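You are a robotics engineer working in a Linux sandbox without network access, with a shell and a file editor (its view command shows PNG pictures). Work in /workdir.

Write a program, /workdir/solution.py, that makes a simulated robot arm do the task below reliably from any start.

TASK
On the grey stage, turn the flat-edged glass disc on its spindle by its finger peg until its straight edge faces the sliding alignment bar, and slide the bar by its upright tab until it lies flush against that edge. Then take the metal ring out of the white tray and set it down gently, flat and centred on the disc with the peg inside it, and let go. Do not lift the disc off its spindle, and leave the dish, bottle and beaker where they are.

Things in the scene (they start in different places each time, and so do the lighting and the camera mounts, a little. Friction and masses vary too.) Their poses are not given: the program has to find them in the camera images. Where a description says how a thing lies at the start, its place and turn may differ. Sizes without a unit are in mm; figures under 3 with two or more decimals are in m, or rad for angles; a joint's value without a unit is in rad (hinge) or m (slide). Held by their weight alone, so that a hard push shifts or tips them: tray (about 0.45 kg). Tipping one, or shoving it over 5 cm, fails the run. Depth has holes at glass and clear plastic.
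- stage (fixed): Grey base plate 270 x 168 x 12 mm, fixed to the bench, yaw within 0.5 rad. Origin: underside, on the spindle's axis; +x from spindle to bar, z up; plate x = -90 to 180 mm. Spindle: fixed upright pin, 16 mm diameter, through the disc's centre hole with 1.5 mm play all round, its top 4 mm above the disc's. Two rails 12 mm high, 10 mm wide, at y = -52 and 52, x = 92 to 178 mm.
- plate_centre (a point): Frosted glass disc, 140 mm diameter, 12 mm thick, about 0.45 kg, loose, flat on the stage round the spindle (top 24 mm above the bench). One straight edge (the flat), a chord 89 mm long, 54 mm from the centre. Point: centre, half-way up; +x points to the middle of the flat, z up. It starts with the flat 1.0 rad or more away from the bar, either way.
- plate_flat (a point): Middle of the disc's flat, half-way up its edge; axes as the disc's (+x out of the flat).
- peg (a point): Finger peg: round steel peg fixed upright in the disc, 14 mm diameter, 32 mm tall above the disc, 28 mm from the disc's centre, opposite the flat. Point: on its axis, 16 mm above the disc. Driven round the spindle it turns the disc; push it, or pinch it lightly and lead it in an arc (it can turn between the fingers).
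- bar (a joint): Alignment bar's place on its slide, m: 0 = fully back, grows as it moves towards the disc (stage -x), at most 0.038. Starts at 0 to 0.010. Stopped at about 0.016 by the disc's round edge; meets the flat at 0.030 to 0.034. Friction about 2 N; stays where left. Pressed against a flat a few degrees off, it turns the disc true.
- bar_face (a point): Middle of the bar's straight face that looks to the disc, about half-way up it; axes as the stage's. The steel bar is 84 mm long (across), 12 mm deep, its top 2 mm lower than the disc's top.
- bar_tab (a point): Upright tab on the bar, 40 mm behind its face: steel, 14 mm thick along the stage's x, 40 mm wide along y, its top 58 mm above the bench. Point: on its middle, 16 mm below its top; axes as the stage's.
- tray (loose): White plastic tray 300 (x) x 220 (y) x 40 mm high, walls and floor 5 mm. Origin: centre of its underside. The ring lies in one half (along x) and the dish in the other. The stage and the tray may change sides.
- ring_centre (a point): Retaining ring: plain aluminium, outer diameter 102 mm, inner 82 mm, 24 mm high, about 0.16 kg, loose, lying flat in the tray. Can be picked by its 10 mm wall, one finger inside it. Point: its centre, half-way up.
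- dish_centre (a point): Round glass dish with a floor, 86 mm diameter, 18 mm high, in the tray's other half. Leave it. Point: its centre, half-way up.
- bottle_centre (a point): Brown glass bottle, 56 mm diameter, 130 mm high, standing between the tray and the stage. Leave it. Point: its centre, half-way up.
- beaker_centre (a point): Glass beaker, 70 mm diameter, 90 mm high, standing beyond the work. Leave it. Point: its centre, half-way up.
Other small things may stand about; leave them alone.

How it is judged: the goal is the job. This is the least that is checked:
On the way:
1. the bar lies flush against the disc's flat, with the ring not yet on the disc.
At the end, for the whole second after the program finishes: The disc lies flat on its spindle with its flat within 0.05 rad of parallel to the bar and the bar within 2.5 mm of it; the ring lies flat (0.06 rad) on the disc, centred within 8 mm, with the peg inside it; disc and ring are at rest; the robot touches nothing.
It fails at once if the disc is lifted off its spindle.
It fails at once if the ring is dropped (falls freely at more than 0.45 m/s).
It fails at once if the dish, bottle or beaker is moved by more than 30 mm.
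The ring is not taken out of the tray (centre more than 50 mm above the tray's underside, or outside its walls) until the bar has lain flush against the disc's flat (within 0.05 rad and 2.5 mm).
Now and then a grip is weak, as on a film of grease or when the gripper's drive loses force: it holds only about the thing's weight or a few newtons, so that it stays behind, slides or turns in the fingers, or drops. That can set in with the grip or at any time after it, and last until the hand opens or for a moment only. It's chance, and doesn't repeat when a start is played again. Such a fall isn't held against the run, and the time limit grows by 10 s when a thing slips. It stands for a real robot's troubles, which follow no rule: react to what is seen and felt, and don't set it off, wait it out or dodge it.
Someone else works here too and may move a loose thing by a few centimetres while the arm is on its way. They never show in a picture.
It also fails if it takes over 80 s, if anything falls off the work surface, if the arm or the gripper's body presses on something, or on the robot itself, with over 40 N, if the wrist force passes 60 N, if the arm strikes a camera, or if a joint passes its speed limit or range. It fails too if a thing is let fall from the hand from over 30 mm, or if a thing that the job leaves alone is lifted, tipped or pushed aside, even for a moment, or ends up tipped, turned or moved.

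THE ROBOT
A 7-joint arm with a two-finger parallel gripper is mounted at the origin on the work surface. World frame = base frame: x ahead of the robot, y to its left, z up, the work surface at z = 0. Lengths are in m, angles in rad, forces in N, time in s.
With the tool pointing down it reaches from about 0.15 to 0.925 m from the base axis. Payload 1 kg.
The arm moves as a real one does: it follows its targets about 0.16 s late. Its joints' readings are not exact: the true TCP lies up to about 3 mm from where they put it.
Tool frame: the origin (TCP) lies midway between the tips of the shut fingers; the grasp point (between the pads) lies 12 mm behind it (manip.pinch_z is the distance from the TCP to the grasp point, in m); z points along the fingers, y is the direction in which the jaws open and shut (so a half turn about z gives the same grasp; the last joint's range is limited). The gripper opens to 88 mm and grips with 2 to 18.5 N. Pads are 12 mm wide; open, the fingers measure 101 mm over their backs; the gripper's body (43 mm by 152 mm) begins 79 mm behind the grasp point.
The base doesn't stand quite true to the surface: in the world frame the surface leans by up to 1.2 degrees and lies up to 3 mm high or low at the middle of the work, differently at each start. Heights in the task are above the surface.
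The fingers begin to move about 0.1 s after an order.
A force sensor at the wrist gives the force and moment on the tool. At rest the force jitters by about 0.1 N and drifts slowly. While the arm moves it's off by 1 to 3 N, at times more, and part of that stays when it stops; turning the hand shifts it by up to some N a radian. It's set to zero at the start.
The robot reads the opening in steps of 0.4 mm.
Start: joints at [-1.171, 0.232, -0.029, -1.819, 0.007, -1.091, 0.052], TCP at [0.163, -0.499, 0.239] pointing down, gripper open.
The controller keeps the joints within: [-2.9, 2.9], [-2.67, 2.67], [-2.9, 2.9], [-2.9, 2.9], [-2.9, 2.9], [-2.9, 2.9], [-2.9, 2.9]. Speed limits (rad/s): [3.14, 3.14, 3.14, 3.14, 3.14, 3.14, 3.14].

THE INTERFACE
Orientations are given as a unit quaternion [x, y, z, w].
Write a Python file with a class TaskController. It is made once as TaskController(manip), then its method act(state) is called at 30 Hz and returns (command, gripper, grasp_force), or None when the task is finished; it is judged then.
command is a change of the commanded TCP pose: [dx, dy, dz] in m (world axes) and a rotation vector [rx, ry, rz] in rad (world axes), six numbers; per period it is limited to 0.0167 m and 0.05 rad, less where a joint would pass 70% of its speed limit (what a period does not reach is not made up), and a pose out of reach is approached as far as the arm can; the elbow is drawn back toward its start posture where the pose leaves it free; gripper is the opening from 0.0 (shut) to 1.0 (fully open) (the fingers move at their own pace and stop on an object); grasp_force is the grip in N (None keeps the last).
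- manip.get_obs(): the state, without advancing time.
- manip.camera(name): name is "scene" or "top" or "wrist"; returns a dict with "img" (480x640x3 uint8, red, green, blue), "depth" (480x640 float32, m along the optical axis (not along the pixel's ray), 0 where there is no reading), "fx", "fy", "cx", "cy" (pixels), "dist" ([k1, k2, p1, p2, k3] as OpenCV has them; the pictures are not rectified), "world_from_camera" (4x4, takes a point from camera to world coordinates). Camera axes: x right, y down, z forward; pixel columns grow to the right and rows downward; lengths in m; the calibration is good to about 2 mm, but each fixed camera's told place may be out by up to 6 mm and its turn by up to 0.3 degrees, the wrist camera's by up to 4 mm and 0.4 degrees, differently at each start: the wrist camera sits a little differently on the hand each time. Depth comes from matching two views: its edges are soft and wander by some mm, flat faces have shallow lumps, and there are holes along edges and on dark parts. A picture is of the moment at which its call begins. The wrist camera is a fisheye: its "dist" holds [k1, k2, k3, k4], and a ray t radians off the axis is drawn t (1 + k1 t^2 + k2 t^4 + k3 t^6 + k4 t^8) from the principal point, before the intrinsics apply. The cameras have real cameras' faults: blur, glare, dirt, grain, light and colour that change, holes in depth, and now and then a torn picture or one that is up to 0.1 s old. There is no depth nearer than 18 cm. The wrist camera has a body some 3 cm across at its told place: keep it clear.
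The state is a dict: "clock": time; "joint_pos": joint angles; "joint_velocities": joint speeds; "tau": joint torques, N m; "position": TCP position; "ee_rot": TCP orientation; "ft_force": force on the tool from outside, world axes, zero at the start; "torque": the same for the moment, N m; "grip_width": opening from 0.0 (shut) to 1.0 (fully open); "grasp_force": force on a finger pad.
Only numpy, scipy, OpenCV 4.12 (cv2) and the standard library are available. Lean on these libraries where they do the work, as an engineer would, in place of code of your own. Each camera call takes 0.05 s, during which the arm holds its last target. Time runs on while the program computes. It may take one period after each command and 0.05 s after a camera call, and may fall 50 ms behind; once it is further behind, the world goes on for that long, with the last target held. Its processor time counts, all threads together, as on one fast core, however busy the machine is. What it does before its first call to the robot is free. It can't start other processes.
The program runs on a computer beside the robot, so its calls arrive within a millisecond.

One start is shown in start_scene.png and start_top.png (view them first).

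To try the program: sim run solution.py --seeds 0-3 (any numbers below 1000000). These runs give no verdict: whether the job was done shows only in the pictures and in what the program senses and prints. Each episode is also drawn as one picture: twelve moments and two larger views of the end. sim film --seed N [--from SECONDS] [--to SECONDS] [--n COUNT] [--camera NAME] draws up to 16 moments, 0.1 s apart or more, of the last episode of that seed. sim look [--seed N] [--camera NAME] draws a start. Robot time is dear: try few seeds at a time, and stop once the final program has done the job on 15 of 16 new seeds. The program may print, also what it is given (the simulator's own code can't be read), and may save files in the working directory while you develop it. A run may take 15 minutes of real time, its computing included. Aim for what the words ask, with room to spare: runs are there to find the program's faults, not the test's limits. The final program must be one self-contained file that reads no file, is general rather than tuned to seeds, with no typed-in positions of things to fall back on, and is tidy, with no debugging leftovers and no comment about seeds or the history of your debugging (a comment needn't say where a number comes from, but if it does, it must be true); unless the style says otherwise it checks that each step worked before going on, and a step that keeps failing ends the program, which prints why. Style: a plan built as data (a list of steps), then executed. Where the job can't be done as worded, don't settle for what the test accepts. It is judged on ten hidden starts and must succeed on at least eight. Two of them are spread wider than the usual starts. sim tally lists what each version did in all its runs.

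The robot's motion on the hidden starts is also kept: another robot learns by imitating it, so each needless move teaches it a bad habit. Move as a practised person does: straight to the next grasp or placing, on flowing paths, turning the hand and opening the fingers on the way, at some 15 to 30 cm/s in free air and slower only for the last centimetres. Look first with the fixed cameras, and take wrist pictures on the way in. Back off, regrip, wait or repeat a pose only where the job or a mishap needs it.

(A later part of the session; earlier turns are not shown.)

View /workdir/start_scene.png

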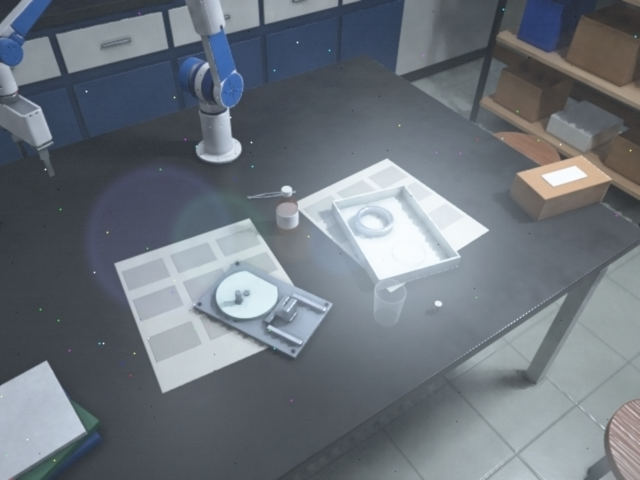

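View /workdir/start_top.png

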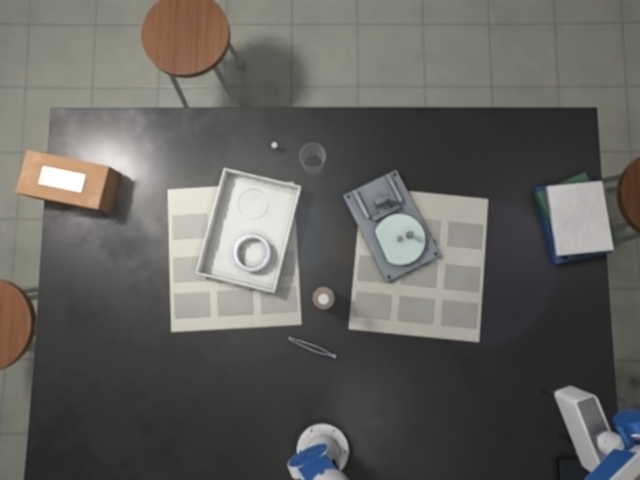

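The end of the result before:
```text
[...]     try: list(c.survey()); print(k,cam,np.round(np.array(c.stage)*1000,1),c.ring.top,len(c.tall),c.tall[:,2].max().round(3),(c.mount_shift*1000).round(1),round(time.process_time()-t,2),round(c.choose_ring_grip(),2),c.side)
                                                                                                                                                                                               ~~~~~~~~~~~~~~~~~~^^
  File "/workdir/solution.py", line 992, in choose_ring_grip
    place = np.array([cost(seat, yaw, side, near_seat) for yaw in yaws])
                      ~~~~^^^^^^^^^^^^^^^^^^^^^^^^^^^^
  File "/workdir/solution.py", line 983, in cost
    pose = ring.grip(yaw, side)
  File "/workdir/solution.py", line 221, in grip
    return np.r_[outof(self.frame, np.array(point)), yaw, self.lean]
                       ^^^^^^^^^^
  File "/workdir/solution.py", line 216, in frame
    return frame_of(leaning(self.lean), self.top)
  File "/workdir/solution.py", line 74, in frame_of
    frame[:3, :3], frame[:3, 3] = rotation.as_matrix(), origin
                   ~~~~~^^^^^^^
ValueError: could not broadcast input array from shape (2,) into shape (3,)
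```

```bash
cd /workdir; cat > pl.py <<'E'
import pickle,sys,numpy as np,cv2
from scipy.spatial.transform import Rotation as R
rows=[]
for dn in sys.argv[1:]:
    L=pickle.load(open(dn+'/log.pkl','rb'))['log']
    t=np.array([l[1]['clock'] for l in L]); p=np.array([l[1]['position'] for l in L]); F=np.array([l[1]['ft_force'] for l in L]); w=np.array([l[1]['grip_width'] for l in L])
    q=R.from_quat([l[1]['ee_rot'] for l in L]); om=np.r_[0,(q[1:]*q[:-1].inv()).magnitude()/np.diff(t)]
    v=np.r_[0,np.linalg.norm(np.diff(p,axis=0),axis=1)/np.diff(t)]
    im=np.full((330,1800,3),255,np.uint8); k=1780/max(t[-1],22)
    for y in range(0,4): cv2.line(im,(0,320-y*90),(1800,320-y*90),(220,220,220))
    for s in range(int(t[-1])+1): cv2.putText(im,str(s),(int(s*k),329),0,.35,(0,0,0))
    for y,c in((v*900,(0,0,0)),(p[:,2]*900,(255,0,0)),(np.linalg.norm(F,axis=1)*9,(0,0,255)),(om*90,(0,160,0)),(w*88*3,(200,0,200))):
        cv2.polylines(im,[np.c_[t*k,320-y].astype(np.int32)],False,c,1,cv2.LINE_AA)
    n=0
    for i in range(1,len(L)):
        if L[i][0]!=L[i-1][0]: n+=1; cv2.line(im,(int(t[i]*k),0),(int(t[i]*k),320),(200,200,200)); cv2.putText(im,L[i][0],(int(t[i]*k),12+12*(n%3)),0,.4,(0,0,0))
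    rows.append(im)
cv2.imwrite('d/w.png',np.vstack(rows))
E
python3 pl.py d/r_457_-218 d/r_529_157 d/r_522_-279 d/r_454_277; wc -l solution.py
```

View /workdir/d/w.png

```text
1224 solution.py
```

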